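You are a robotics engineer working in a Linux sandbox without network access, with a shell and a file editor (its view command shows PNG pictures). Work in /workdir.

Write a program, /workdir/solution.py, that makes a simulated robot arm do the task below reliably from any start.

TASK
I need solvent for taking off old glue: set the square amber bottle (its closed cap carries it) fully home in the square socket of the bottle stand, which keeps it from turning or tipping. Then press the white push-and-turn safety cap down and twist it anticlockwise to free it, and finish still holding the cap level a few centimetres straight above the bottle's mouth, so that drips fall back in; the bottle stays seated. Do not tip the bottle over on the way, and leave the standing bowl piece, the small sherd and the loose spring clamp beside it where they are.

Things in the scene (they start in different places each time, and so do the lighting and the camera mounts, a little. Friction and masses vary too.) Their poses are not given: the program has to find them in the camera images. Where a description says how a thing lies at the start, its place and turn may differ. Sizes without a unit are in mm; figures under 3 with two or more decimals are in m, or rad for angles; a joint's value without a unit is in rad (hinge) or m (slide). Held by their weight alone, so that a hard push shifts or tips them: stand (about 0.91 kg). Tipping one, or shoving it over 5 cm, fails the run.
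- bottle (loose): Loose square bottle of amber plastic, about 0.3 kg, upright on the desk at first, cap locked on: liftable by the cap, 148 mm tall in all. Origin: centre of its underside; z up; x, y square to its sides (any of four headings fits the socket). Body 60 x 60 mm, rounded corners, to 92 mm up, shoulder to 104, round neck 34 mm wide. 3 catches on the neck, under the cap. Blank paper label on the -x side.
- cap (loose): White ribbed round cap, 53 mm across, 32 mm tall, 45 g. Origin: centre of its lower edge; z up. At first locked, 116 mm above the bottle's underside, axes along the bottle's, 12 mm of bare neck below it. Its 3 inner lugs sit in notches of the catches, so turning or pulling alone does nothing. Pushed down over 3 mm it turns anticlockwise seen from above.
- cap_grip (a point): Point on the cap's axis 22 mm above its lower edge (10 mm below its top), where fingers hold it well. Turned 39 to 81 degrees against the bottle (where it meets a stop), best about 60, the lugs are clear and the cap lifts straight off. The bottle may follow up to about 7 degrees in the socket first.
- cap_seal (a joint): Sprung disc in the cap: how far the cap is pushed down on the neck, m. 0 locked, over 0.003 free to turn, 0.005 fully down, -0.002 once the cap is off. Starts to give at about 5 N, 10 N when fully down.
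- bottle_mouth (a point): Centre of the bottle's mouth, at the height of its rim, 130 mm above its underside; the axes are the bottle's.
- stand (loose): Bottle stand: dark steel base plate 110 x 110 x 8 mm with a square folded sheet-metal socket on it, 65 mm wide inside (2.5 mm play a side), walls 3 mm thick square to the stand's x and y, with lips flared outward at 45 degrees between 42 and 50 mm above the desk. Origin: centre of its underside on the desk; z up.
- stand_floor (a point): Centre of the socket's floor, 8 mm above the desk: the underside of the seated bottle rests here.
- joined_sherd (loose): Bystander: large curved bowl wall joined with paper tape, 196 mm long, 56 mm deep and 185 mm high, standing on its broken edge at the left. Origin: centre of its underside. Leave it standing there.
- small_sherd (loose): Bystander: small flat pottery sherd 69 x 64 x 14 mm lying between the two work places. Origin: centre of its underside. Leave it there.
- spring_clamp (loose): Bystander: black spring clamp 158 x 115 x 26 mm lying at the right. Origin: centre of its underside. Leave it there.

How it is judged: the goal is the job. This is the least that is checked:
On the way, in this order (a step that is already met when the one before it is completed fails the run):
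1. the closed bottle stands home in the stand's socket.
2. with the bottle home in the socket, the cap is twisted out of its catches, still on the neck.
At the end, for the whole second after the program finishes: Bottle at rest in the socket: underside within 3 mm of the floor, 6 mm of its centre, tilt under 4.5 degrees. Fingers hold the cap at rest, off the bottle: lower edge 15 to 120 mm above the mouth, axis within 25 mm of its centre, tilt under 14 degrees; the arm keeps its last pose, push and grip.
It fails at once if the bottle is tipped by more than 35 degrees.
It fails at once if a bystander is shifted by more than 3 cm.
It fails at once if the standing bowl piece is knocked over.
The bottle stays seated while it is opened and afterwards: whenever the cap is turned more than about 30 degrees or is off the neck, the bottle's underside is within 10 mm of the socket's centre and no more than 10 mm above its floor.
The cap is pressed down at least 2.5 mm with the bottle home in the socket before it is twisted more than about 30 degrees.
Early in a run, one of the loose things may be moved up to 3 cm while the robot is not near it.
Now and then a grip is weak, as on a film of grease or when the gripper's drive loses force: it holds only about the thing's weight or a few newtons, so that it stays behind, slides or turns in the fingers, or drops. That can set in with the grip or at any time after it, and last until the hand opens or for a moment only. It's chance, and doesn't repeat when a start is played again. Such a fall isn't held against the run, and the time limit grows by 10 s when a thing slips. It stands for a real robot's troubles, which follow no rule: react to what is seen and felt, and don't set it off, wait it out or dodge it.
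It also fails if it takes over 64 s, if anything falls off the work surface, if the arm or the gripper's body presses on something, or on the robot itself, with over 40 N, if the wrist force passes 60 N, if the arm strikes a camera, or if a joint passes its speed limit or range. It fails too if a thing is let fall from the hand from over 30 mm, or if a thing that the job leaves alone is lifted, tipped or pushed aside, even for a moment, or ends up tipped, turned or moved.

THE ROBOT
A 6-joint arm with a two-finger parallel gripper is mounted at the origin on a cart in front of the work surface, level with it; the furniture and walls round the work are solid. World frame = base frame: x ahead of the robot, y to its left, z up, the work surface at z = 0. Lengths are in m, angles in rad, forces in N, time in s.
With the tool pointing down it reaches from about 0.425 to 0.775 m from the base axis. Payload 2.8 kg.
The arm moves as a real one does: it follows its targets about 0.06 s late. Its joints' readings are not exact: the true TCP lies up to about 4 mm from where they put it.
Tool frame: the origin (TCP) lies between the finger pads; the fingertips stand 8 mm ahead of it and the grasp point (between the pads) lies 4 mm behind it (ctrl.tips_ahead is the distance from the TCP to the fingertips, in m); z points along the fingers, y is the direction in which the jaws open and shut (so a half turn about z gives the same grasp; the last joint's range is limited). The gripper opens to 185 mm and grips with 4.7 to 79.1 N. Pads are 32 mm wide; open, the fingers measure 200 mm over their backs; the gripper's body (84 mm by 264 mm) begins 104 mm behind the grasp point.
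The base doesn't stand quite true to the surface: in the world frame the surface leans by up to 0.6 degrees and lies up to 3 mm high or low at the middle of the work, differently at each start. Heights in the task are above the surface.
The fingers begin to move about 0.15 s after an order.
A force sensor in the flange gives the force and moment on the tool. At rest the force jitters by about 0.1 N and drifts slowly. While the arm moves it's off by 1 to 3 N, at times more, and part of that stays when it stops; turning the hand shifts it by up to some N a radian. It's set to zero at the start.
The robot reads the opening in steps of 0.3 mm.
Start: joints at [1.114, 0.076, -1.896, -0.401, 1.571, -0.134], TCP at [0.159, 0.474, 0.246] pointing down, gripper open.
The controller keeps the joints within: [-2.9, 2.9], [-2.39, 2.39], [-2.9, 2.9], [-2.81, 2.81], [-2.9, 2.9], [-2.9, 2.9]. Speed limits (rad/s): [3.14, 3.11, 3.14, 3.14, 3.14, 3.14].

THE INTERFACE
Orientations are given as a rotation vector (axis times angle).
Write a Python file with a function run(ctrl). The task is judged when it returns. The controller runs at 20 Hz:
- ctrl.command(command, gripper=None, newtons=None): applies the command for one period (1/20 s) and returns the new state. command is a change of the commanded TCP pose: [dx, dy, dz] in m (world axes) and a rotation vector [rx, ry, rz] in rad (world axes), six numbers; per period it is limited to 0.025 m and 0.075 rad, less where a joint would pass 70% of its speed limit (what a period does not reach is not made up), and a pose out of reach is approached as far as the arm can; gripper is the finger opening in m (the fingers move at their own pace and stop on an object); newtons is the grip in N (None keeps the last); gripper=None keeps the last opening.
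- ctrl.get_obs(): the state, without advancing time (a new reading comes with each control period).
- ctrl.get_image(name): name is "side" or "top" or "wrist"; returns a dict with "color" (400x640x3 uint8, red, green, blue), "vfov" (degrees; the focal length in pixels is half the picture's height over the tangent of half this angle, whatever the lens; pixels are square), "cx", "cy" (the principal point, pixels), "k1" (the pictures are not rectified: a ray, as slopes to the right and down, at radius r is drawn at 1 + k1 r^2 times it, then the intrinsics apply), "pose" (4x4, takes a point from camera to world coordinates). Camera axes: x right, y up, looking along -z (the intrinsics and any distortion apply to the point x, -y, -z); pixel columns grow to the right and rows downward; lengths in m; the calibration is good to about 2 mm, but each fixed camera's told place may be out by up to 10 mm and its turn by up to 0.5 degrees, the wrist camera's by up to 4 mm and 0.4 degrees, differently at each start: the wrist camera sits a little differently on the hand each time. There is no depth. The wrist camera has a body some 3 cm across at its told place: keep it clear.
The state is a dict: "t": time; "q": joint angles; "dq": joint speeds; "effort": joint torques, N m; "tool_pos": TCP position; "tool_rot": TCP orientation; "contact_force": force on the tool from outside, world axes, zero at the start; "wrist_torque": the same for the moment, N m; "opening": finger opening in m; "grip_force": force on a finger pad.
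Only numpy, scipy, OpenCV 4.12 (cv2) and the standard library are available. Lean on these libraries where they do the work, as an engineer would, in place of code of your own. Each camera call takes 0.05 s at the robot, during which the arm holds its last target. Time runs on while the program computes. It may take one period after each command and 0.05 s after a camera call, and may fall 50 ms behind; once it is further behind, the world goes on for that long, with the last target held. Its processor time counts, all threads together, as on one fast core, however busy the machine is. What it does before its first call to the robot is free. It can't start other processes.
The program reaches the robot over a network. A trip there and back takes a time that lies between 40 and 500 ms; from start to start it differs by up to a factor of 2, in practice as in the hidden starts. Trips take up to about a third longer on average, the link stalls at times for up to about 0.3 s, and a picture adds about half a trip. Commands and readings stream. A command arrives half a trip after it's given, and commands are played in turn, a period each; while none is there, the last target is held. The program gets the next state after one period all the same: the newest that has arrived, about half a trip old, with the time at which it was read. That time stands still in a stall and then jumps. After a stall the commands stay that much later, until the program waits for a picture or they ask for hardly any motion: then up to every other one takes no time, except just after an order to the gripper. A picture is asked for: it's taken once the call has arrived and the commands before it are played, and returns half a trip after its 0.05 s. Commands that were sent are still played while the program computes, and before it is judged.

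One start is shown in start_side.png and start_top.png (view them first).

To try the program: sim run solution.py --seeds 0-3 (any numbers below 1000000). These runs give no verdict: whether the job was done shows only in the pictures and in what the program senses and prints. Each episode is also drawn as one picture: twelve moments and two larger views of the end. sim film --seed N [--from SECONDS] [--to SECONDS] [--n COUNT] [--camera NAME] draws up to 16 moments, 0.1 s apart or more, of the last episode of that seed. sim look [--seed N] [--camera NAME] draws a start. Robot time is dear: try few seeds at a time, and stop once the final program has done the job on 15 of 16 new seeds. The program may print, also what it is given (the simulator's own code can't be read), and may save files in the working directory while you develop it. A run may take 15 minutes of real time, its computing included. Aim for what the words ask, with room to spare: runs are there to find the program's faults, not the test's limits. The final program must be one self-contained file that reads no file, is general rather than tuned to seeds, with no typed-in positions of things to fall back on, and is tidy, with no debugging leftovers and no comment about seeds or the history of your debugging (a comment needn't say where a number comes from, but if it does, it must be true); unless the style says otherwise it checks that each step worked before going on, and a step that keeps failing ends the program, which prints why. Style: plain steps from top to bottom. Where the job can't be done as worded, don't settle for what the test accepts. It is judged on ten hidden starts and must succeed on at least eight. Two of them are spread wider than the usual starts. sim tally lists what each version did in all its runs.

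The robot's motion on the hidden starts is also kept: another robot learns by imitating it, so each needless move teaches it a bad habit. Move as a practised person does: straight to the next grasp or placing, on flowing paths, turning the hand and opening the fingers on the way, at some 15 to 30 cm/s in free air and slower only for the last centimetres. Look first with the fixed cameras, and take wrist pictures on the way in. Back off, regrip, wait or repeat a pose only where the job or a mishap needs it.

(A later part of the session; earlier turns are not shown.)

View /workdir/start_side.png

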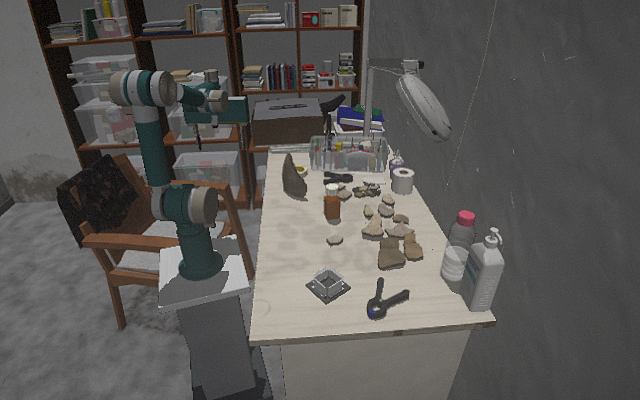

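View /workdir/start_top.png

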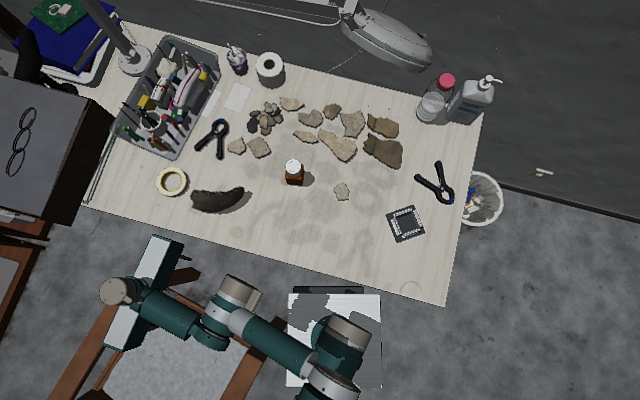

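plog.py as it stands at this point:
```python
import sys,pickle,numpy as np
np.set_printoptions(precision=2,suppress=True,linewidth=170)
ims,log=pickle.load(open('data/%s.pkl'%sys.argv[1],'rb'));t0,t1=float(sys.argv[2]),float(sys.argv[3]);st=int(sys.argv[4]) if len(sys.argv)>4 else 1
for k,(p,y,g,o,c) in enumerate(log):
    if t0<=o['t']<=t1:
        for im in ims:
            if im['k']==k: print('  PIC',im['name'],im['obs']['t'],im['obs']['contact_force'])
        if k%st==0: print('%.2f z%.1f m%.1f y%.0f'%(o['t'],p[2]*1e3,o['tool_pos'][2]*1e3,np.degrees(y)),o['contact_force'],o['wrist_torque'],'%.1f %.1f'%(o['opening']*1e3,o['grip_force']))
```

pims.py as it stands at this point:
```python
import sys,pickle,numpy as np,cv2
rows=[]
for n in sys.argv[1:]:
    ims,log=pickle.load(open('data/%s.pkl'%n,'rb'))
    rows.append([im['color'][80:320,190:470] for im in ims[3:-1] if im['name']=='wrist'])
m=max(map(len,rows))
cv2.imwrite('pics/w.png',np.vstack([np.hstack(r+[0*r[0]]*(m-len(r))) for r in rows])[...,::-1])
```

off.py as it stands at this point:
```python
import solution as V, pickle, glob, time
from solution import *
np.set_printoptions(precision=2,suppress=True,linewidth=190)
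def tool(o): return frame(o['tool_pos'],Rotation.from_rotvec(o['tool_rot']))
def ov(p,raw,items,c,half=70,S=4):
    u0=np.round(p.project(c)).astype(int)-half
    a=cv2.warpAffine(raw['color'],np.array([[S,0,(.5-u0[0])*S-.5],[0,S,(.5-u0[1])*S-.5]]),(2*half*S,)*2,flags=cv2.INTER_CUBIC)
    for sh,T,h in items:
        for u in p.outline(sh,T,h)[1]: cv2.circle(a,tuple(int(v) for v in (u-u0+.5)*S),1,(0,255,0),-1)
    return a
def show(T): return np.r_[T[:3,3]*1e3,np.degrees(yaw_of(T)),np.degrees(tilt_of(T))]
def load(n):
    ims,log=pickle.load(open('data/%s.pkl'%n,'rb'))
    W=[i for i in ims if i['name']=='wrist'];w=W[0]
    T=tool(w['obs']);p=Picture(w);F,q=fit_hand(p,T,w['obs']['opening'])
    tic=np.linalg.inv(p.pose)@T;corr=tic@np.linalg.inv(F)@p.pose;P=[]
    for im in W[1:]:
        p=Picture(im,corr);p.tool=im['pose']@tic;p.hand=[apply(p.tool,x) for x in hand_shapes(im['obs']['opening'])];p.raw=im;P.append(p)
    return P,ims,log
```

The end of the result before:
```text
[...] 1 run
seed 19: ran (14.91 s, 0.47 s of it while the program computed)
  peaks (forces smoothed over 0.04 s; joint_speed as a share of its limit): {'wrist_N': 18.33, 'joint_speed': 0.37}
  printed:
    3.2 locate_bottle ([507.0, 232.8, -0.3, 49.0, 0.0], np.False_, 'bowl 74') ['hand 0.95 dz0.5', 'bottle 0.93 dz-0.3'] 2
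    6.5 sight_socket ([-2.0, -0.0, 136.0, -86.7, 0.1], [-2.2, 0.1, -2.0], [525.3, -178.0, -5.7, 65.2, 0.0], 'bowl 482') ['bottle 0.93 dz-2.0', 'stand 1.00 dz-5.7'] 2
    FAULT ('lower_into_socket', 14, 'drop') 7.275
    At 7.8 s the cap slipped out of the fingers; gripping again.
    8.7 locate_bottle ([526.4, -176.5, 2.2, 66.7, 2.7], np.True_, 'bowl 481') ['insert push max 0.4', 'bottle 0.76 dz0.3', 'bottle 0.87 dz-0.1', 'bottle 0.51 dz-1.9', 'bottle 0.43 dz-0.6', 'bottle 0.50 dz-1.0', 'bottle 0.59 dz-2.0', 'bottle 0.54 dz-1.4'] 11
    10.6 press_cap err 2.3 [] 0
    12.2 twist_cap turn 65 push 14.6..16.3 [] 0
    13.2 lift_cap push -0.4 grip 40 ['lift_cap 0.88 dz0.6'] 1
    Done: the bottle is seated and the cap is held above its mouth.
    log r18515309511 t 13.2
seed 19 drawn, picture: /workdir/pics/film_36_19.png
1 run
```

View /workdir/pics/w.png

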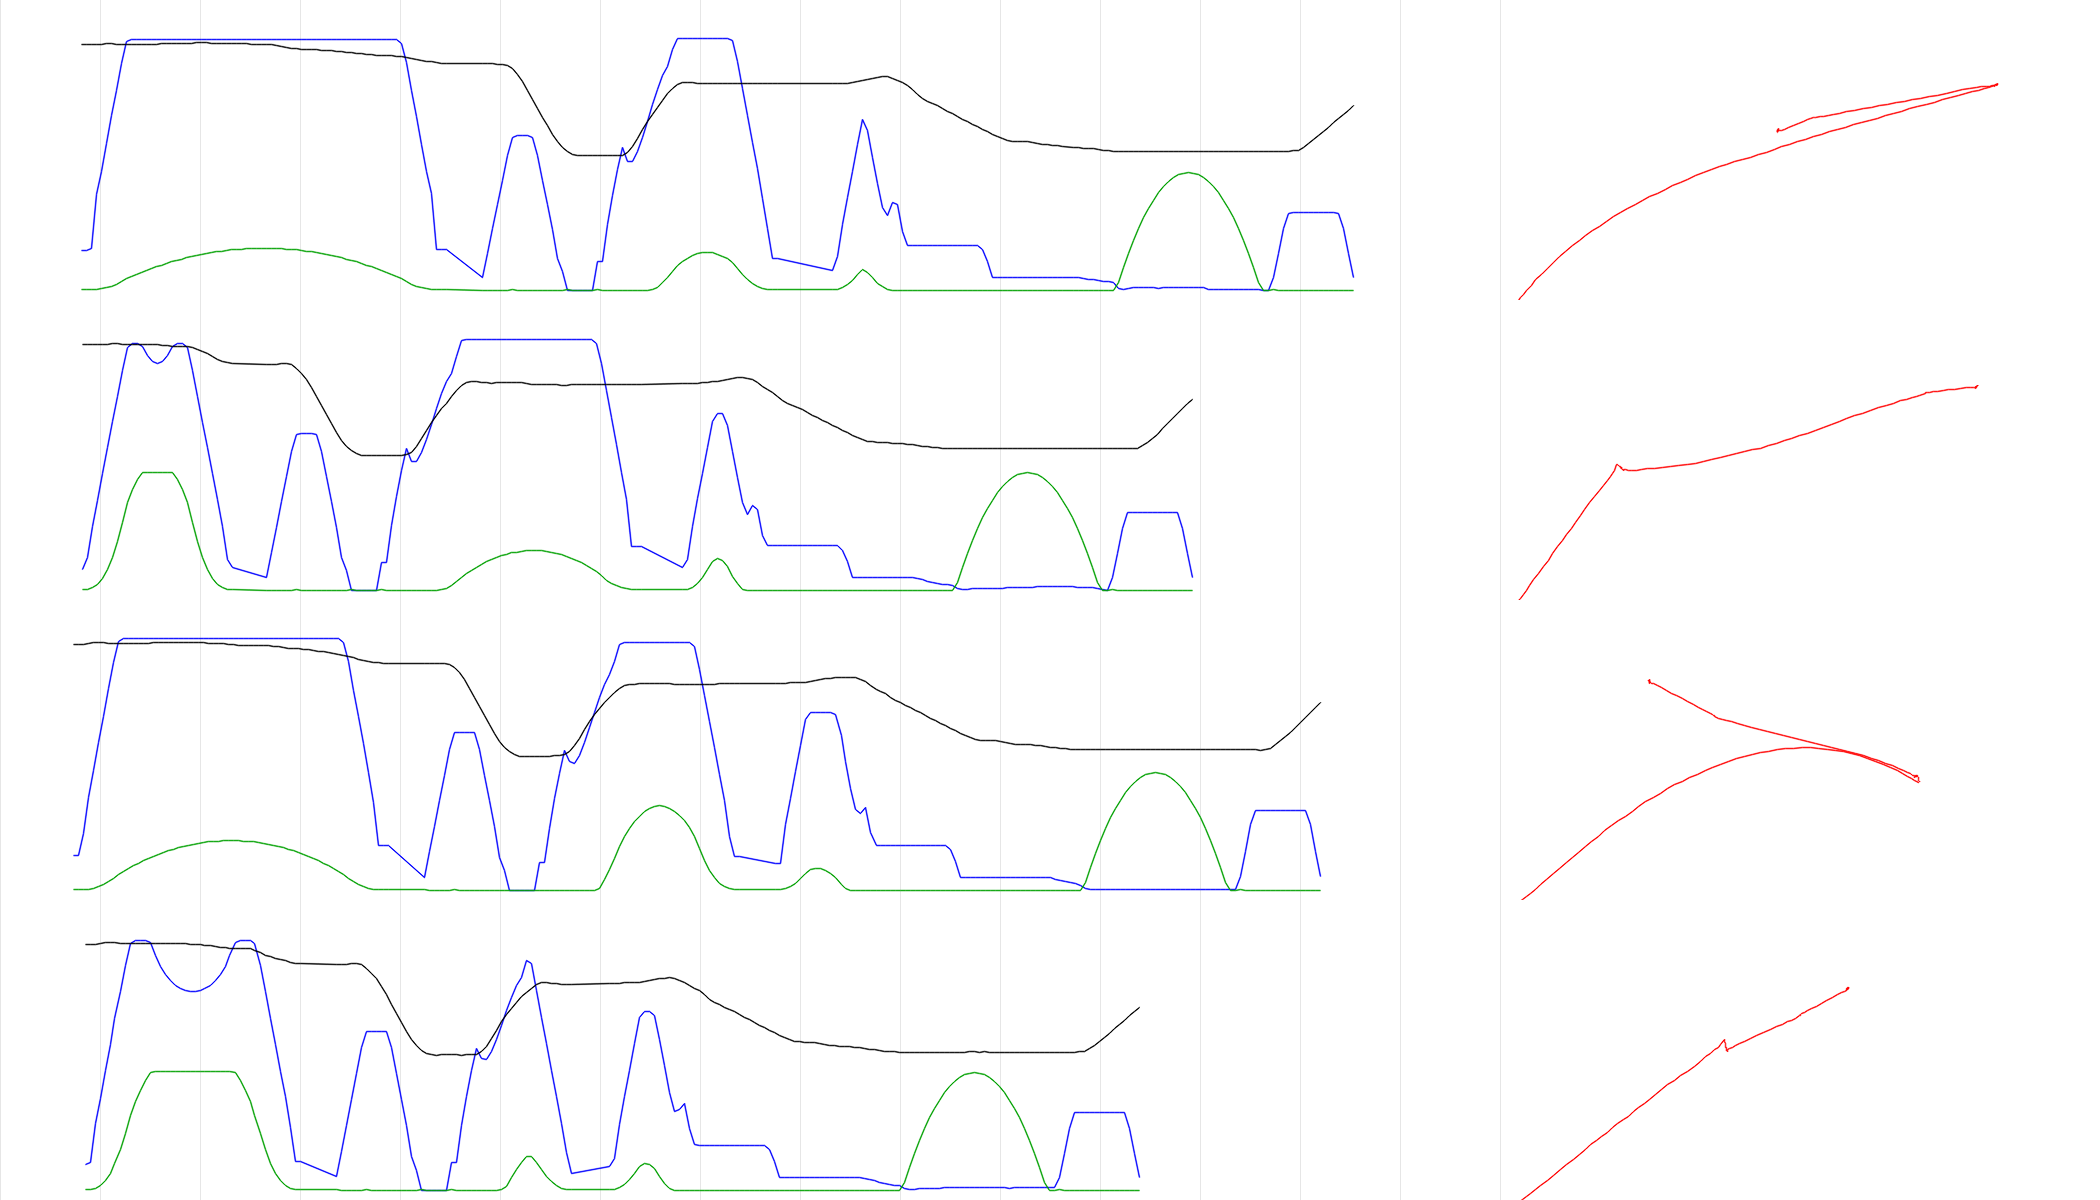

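```bash
cd /workdir; python3 plog.py r18405091715 12.9 13.9; python3 plog.py r18405091715 15.5 17 2; python3 plog.py r18117868152 7.2 8.6; python3 plog.py r17887125382 8.7 10; python3 pims.py r18461747488 r18515309511 r18405091715
python3 - <<'E'
import pickle,glob,numpy as np
for f in sorted(glob.glob('data/r*.pkl'))[9:19]:
    ims,log=pickle.load(open(f,'rb'));k=[i['k'] for i in ims if i['name']=='wrist' and abs(i['obs']['opening']-.052)<.002][0]
    m=np.array([l[3]['tool_pos'] for l in log[k:k+45]]);z0=m[0,2];ref=m[-5,:2]
    print(f,[np.round(1e3*np.linalg.norm(m[np.argmax(m[:,2]<z0-d),:2]-ref),1) for d in(.014,.022,.03,.04)])
E
```

View /workdir/pics/w.png

```text
12.94 z138.3 m142.6 y-23 [-0.35  0.12  7.61] [-0.05  0.4   0.03] 52.2 40.0
12.99 z137.6 m142.0 y-23 [-0.94 -0.34  8.18] [-0.06  0.5   0.04] 52.2 40.0
13.04 z137.0 m141.3 y-23 [-0.2   0.02  9.63] [-0.06  0.44  0.04] 52.2 40.0
13.09 z136.4 m140.7 y-23 [-0.43 -0.2   9.75] [-0.09  0.47  0.04] 52.2 40.0
13.14 z136.0 m140.2 y-23 [-0.61 -0.61 10.48] [-0.1   0.53  0.02] 52.2 40.0
13.19 z135.6 m140.1 y-23 [-2.28 -0.5  16.45] [-0.21  0.91  0.03] 52.2 40.0
13.24 z135.6 m140.1 y-23 [-1.9  -0.91 17.48] [-0.17  0.76  0.03] 52.2 40.0
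13.29 z135.6 m140.0 y-22 [-2.45 -0.9  19.17] [-0.18  0.9   0.03] 52.2 40.0
13.34 z135.6 m140.0 y-21 [-1.99 -0.92 19.82] [-0.18  0.89 -0.  ] 52.2 40.0
13.39 z135.7 m140.0 y-19 [-0.62 -0.69 18.23] [-0.08  0.47 -0.03] 52.2 40.0
13.44 z135.8 m140.1 y-17 [-0.1   0.18 18.13] [-0.01  0.21 -0.03] 52.2 40.0
13.49 z135.9 m140.0 y-14 [ 0.43  0.34 19.3 ] [-0.02  0.12 -0.02] 52.2 40.0
13.54 z135.9 m139.2 y-11 [1.69 0.29 0.03] [-0.06 -0.26  0.01] 52.2 40.0
13.59 z135.9 m138.4 y-8 [0.35 0.46 3.99] [ 0.24 -0.05 -0.01] 52.2 40.0
13.64 z135.9 m138.4 y-8 [-0.31  1.71  6.02] [ 0.3   0.1  -0.06] 52.2 40.0
13.69 z135.9 m138.4 y-8 [-0.25  0.65  6.48] [ 0.23  0.33 -0.17] 52.2 40.0
13.74 z135.9 m138.4 y-8 [0.45 0.81 5.76] [ 0.08  0.02 -0.04] 52.2 40.0
13.79 z135.9 m138.4 y-8 [0.15 0.13 5.16] [ 0.04 -0.04 -0.13] 52.2 40.1
13.84 z135.9 m138.4 y-8 [-0.18  0.36  5.14] [ 0.03  0.11 -0.09] 52.5 10.6
13.89 z135.9 m137.9 y-8 [0.31 0.24 0.19] [-0.    0.    0.01] 57.4 0.0
15.57 z135.2 m140.9 y-8 [-2.49  0.05  8.16] [-0.11  0.63  0.01] 52.2 40.0
15.67 z134.0 m139.7 y-8 [-1.95 -0.05  9.55] [-0.11  0.71  0.01] 52.2 40.0
15.77 z133.1 m139.0 y-8 [-4.32 -0.74 17.63] [-0.15  1.31 -0.  ] 52.2 40.0
15.87 z133.1 m139.0 y-7 [-5.77  0.06 21.44] [-0.1   1.71 -0.01] 52.2 40.0
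15.97 z133.4 m138.9 y-4 [-7.17 -0.23 25.58] [-0.08  2.14 -0.09] 52.2 40.0
16.07 z133.7 m138.9 y1 [-7.72 -0.23 28.3 ] [ 0.05  2.2  -0.09] 52.2 40.0
16.17 z134.0 m138.8 y8 [-8.39 -0.94 31.88] [-0.06  2.14 -0.1 ] 52.2 40.0
16.27 z134.3 m138.9 y14 [-2.56  0.59 22.73] [ 0.07  0.77 -0.07] 52.2 40.0
16.37 z134.5 m139.0 y21 [ 0.11 -0.4  18.86] [ 0.07 -0.   -0.05] 52.2 40.0
16.47 z134.7 m139.0 y27 [ 0.44  0.12 15.2 ] [ 0.05  0.08 -0.05] 52.2 40.0
16.57 z134.6 m139.1 y32 [-1.39  1.44 14.13] [-0.    0.14 -0.02] 52.2 40.0
16.67 z134.5 m139.1 y36 [-1.63  0.1  15.35] [ 0.02  0.15 -0.04] 52.2 40.0
16.77 z134.5 m139.0 y37 [-1.82 -0.32 14.74] [ 0.01  0.14 -0.04] 52.2 40.0
16.87 z134.4 m139.0 y37 [-1.28 -0.   13.89] [ 0.01  0.13 -0.04] 52.2 40.0
16.97 z137.3 m139.0 y37 [-1.3  -0.4  14.32] [ 0.    0.14 -0.05] 52.2 40.0
7.22 z170.5 m180.7 y-94 [-4.2  -3.03 -4.49] [-0.01 -0.03  0.11] 52.2 40.0
7.27 z168.0 m178.1 y-94 [-4.71 -2.39 -5.15] [-0.02 -0.02  0.09] 52.2 40.0
7.32 z165.5 m175.8 y-94 [-5.12 -0.73  4.61] [0.38 0.04 0.1 ] 52.2 40.0
7.37 z163.1 m173.7 y-94 [-3.89 -3.67 -4.57] [ 0.39 -0.15  0.1 ] 52.2 40.0
7.42 z160.6 m170.5 y-94 [-5.37 -3.7  -4.54] [-0.35  0.13  0.1 ] 52.2 40.0
7.47 z158.1 m167.4 y-94 [-5.29 -2.96 -4.59] [-0.12  0.05  0.11] 52.2 40.0
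7.52 z155.6 m164.6 y-94 [-5.17 -2.88 -4.9 ] [ 0.06 -0.    0.1 ] 52.2 40.0
7.57 z153.1 m162.1 y-94 [-4.98 -2.   -4.29] [ 0.03 -0.04  0.1 ] 52.2 40.0
7.62 z150.9 m159.7 y-94 [-5.3  -2.34 -4.1 ] [-0.01 -0.01  0.11] 52.2 40.0
7.67 z149.3 m157.3 y-94 [-5.05 -2.86 -4.07] [-0.03 -0.01  0.11] 52.2 40.0
7.72 z148.6 m154.8 y-94 [-4.51 -2.33 -3.82] [-0.03 -0.02  0.09] 52.2 40.0
7.77 z147.9 m152.4 y-94 [-4.55 -2.01 -4.26] [-0.01 -0.03  0.1 ] 52.2 40.0
7.82 z147.2 m150.2 y-94 [-4.63 -2.04 -5.41] [-0.03 -0.05  0.11] 52.2 40.0
7.87 z146.5 m148.7 y-94 [-4.97 -2.55 -6.06] [-0.02  0.01  0.1 ] 52.2 40.0
7.92 z145.8 m148.1 y-94 [-5.32 -2.53 -5.22] [0.   0.03 0.11] 52.2 40.0
7.97 z145.1 m147.9 y-94 [-4.61 -2.68 -4.43] [-0.03 -0.04  0.1 ] 52.2 40.0
8.02 z144.4 m147.7 y-94 [-4.71 -2.67 -4.67] [-0.02 -0.05  0.1 ] 52.2 40.0
8.07 z143.7 m147.2 y-94 [-4.52 -2.64 -4.18] [-0.02 -0.04  0.1 ] 52.2 40.0
8.12 z143.0 m146.5 y-94 [-5.05 -2.85 -4.44] [-0.02 -0.03  0.11] 52.2 40.0
8.17 z142.3 m145.7 y-94 [-5.26 -2.58 -4.19] [-0.01 -0.02  0.1 ] 52.2 40.0
8.22 z141.6 m144.9 y-94 [-4.74 -2.46 -4.51] [-0.02 -0.01  0.11] 52.2 40.0
8.27 z140.9 m144.1 y-94 [-4.58 -2.76 -4.41] [-0.03 -0.02  0.11] 52.2 40.0
8.32 z140.2 m143.4 y-94 [-5.25 -2.71 -4.18] [-0.02 -0.01  0.11] 52.2 40.0
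8.37 z139.5 m143.1 y-94 [-6.65 -2.1   1.84] [0.14 0.4  0.12] 52.2 40.0
8.42 z138.8 m143.0 y-94 [-6.33 -1.91  3.71] [0.11 0.32 0.11] 52.2 40.0
8.47 z138.1 m142.8 y-94 [-6.32 -2.09  4.96] [0.12 0.36 0.11] 52.2 40.0
8.52 z137.4 m142.2 y-94 [-6.57 -2.17  5.92] [0.09 0.32 0.11] 52.2 40.0
8.57 z136.7 m141.5 y-94 [-6.65 -2.12  5.91] [0.09 0.37 0.11] 52.2 40.0
8.72 z183.4 m196.9 y-78 [ 3.51 -5.17 -1.14] [-0.08 -0.2   0.21] 52.2 40.0
8.77 z180.9 m193.6 y-78 [ 3.62 -5.07 -1.91] [-0.13 -0.26  0.2 ] 52.2 40.0
8.82 z178.4 m189.7 y-78 [ 2.42 -5.86 -3.12] [-0.19 -0.06  0.19] 52.2 40.0
8.87 z175.9 m186.4 y-78 [ 2.54 -6.22 -2.92] [-0.23  0.01  0.22] 52.2 40.0
8.92 z173.4 m183.7 y-78 [ 2.44 -5.64 -3.06] [-0.2  -0.03  0.21] 52.2 40.0
8.97 z170.9 m181.3 y-78 [ 3.36 -4.98 -2.86] [-0.19 -0.06  0.21] 52.2 40.0
9.02 z168.4 m178.9 y-78 [ 3.54 -4.46 -2.07] [-0.2  -0.07  0.21] 52.2 40.0
9.07 z165.9 m176.4 y-78 [ 2.9  -7.2   2.25] [-0.54  0.01  0.21] 52.2 40.0
9.12 z163.4 m174.7 y-78 [ 5.09 -2.37 -4.94] [ 0.73 -0.05  0.19] 52.2 40.0
9.17 z160.9 m171.5 y-78 [ 2.3  -4.16 -2.21] [ 0.02 -0.18  0.19] 52.2 40.0
9.22 z158.4 m168.1 y-78 [ 2.66 -6.79 -3.57] [-0.23  0.05  0.23] 52.2 40.0
9.27 z155.9 m165.1 y-78 [ 3.1  -6.89 -3.86] [-0.29 -0.07  0.23] 52.2 40.0
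9.32 z153.4 m162.4 y-78 [ 3.33 -6.31 -2.73] [-0.23 -0.03  0.21] 52.2 40.0
9.37 z150.9 m160.0 y-78 [ 3.7  -6.01 -3.27] [-0.21 -0.07  0.22] 52.2 40.0
9.42 z148.7 m157.6 y-78 [ 3.71 -5.93 -3.66] [-0.2  -0.07  0.23] 52.2 40.0
9.47 z147.1 m155.1 y-78 [ 2.65 -5.76 -2.99] [-0.19 -0.07  0.22] 52.2 40.0
9.52 z146.4 m152.7 y-78 [ 2.55 -6.02 -3.03] [-0.19 -0.06  0.22] 52.2 40.0
9.57 z145.7 m150.2 y-78 [ 3.44 -5.2  -3.07] [-0.19 -0.08  0.22] 52.2 40.0
9.62 z145.0 m148.0 y-78 [ 3.02 -5.64 -2.93] [-0.19 -0.07  0.21] 52.2 40.0
9.67 z144.3 m146.5 y-78 [ 3.2  -5.78 -3.85] [-0.2  -0.04  0.22] 52.2 40.0
9.72 z143.6 m145.9 y-78 [ 2.61 -5.63 -3.88] [-0.2  -0.02  0.21] 52.2 40.0
9.77 z142.9 m145.7 y-78 [ 2.59 -5.67 -3.09] [-0.2  -0.07  0.22] 52.2 40.0
9.82 z142.2 m145.5 y-78 [ 2.51 -5.47 -3.  ] [-0.18 -0.07  0.21] 52.2 40.0
9.87 z141.5 m145.0 y-78 [ 2.44 -5.18 -3.2 ] [-0.18 -0.07  0.2 ] 52.2 40.0
9.92 z140.8 m144.3 y-78 [ 2.19 -5.12 -3.02] [-0.18 -0.05  0.19] 52.2 40.0
9.97 z140.1 m143.5 y-78 [ 2.31 -5.08 -3.04] [-0.13 -0.08  0.2 ] 52.2 40.0
data/r17884964750.pkl [np.float64(2.0), np.float64(0.3), np.float64(0.3), np.float64(0.0)]
data/r17886339076.pkl [np.float64(0.5), np.float64(0.1), np.float64(0.1), np.float64(0.2)]
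data/r17887125382.pkl [np.float64(2.1), np.float64(0.9), np.float64(0.8), np.float64(0.1)]
data/r17894699035.pkl [np.float64(1.4), np.float64(0.4), np.float64(0.3), np.float64(0.1)]
data/r17917645933.pkl [np.float64(1.4), np.float64(0.2), np.float64(0.4), np.float64(0.4)]
data/r17923991629.pkl [np.float64(0.5), np.float64(0.0), np.float64(0.1), np.float64(0.1)]
data/r17933334901.pkl [np.float64(2.0), np.float64(0.9), np.float64(0.7), np.float64(0.6)]
data/r17952177031.pkl [np.float64(1.5), np.float64(1.0), np.float64(1.1), np.float64(0.7)]
data/r18117868152.pkl [np.float64(1.5), np.float64(0.6), np.float64(0.6), np.float64(0.4)]
data/r18180570613.pkl [np.float64(0.8), np.float64(0.8), np.float64(0.2), np.float64(0.1)]
```

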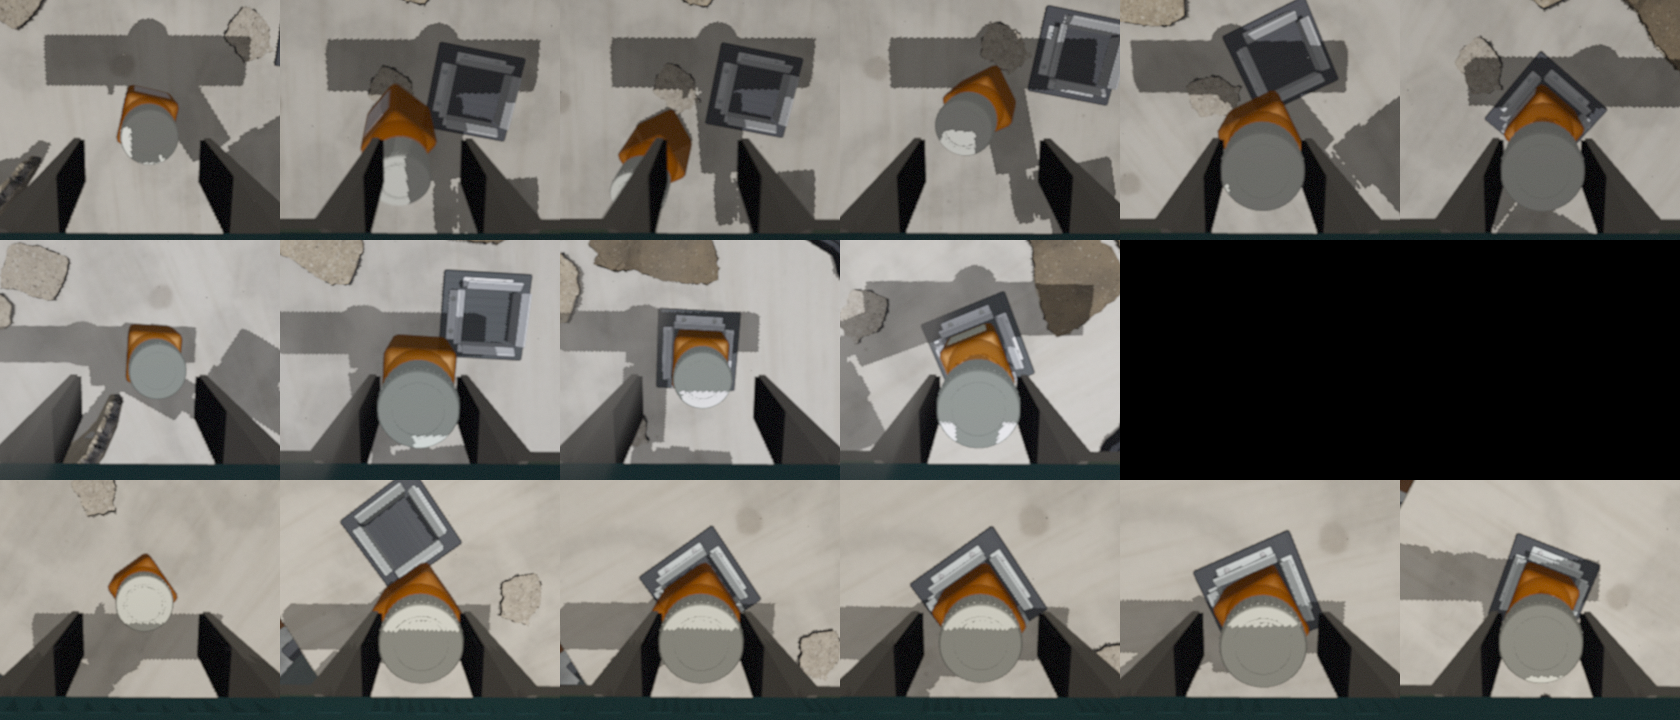

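```bash
cd /workdir; cat > t9.py <<'E'
from off import *
import sys
for f in sorted(glob.glob('data/r*.pkl'))[int(sys.argv[1]):]:
    n=f[5:-4];P,ims,log=load(n)
    if len(P)!=4: continue
    p=P[0];b,q=fit_bottle(p,search_bottle(p,p.tool[:3,3]*[1,1,0],.07),STANDING,[])
    held=np.linalg.inv(hand_pose(GRIP*UP,yaw_of(p.tool)-yaw_of(b)));p=P[1]
    h,q=fit_bottle(p,p.tool@held,HANGING,SLID);hl,_=fit_bottle(p,h,LOOSE,[])
    s0=spot_stand(Picture(ims[0]));s,q=fit_stand(p,s0,p.hand+[apply(h,BODY),apply(h,CAP)])
    p2=P[3];c=p2.tool@np.linalg.inv(p.tool)@h;sb=raised(s,.008)
    s2,q2=fit_stand(p2,s,p2.hand+[apply(sb,BODY),apply(c,CAP)])
    u=(s-h)[:2,3];L=np.linalg.norm(u);u/=L;M=np.array([u,[-u[1],u[0]]]);d=(s-s2)[:3,3]*1e3
    Rt=p.tool[:2,:2]
    print(n,'dir in tool',Rt.T@u,'L%.0f'%(L*1e3),'D-final along,across',M@d[:2],'z',np.array([s[2,3],s2[2,3]])*1e3,'yaw%.1f'%np.degrees(quarter_turn(yaw_of(s)-yaw_of(s2))),'loose-tight',M@(hl-h)[:2,3]*1e3,'%.1f'%np.degrees(yaw_of(hl)-yaw_of(h)),round(q,2),round(q2,2))
E
python3 t9.py 3
```

```text
r17645510187 dir in tool [0.08 1.  ] L95 D-final along,across [-0.44  0.64] z [-3.51 -7.09] yaw0.5 loose-tight [-0.42 -0.17] -0.2 0.95 1.0
r17685801752 dir in tool [0.05 1.  ] L98 D-final along,across [-0.11 -0.09] z [ 2.07 -3.7 ] yaw0.3 loose-tight [-0.96  0.17] -0.8 0.77 1.0
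r17699733298 dir in tool [ 0.8 -0.6] L105 D-final along,across [-0.03  1.01] z [-3.78 -4.91] yaw-0.0 loose-tight [-0.82 -0.68] 1.0 1.0 1.0
r17884964750 dir in tool [1.   0.04] L99 D-final along,across [0.02 0.73] z [-6.06 -6.61] yaw-0.1 loose-tight [0.02 1.19] -0.9 1.0 1.0
r17886339076 dir in tool [ 0.57 -0.82] L92 D-final along,across [0.19 0.61] z [-0.79 -1.43] yaw-0.0 loose-tight [0.05 0.06] -0.0 1.0 1.0
r17887125382 dir in tool [ 0.46 -0.89] L105 D-final along,across [0.69 0.83] z [-1.76 -2.08] yaw0.1 loose-tight [0.8  1.76] -1.9 1.0 1.0
r17894699035 dir in tool [0.82 0.57] L93 D-final along,across [1.19 0.29] z [-3.09 -4.16] yaw0.0 loose-tight [-0.28 -0.38] 0.1 1.0 1.0
r17917645933 dir in tool [ 0.25 -0.97] L67 D-final along,across [0.67 1.2 ] z [-1.59 -2.27] yaw-0.1 loose-tight [-0.    0.13] 0.1 0.99 1.0
r17923991629 dir in tool [0.25 0.97] L89 D-final along,across [-1.16 -0.06] z [-1.29 -1.25] yaw-0.7 loose-tight [ 0.4  -0.17] 0.4 1.0 1.0
r17933334901 dir in tool [ 0.19 -0.98] L122 D-final along,across [0.16 1.09] z [-3.77 -6.15] yaw-0.1 loose-tight [0.16 0.25] -0.3 0.9 1.0
```

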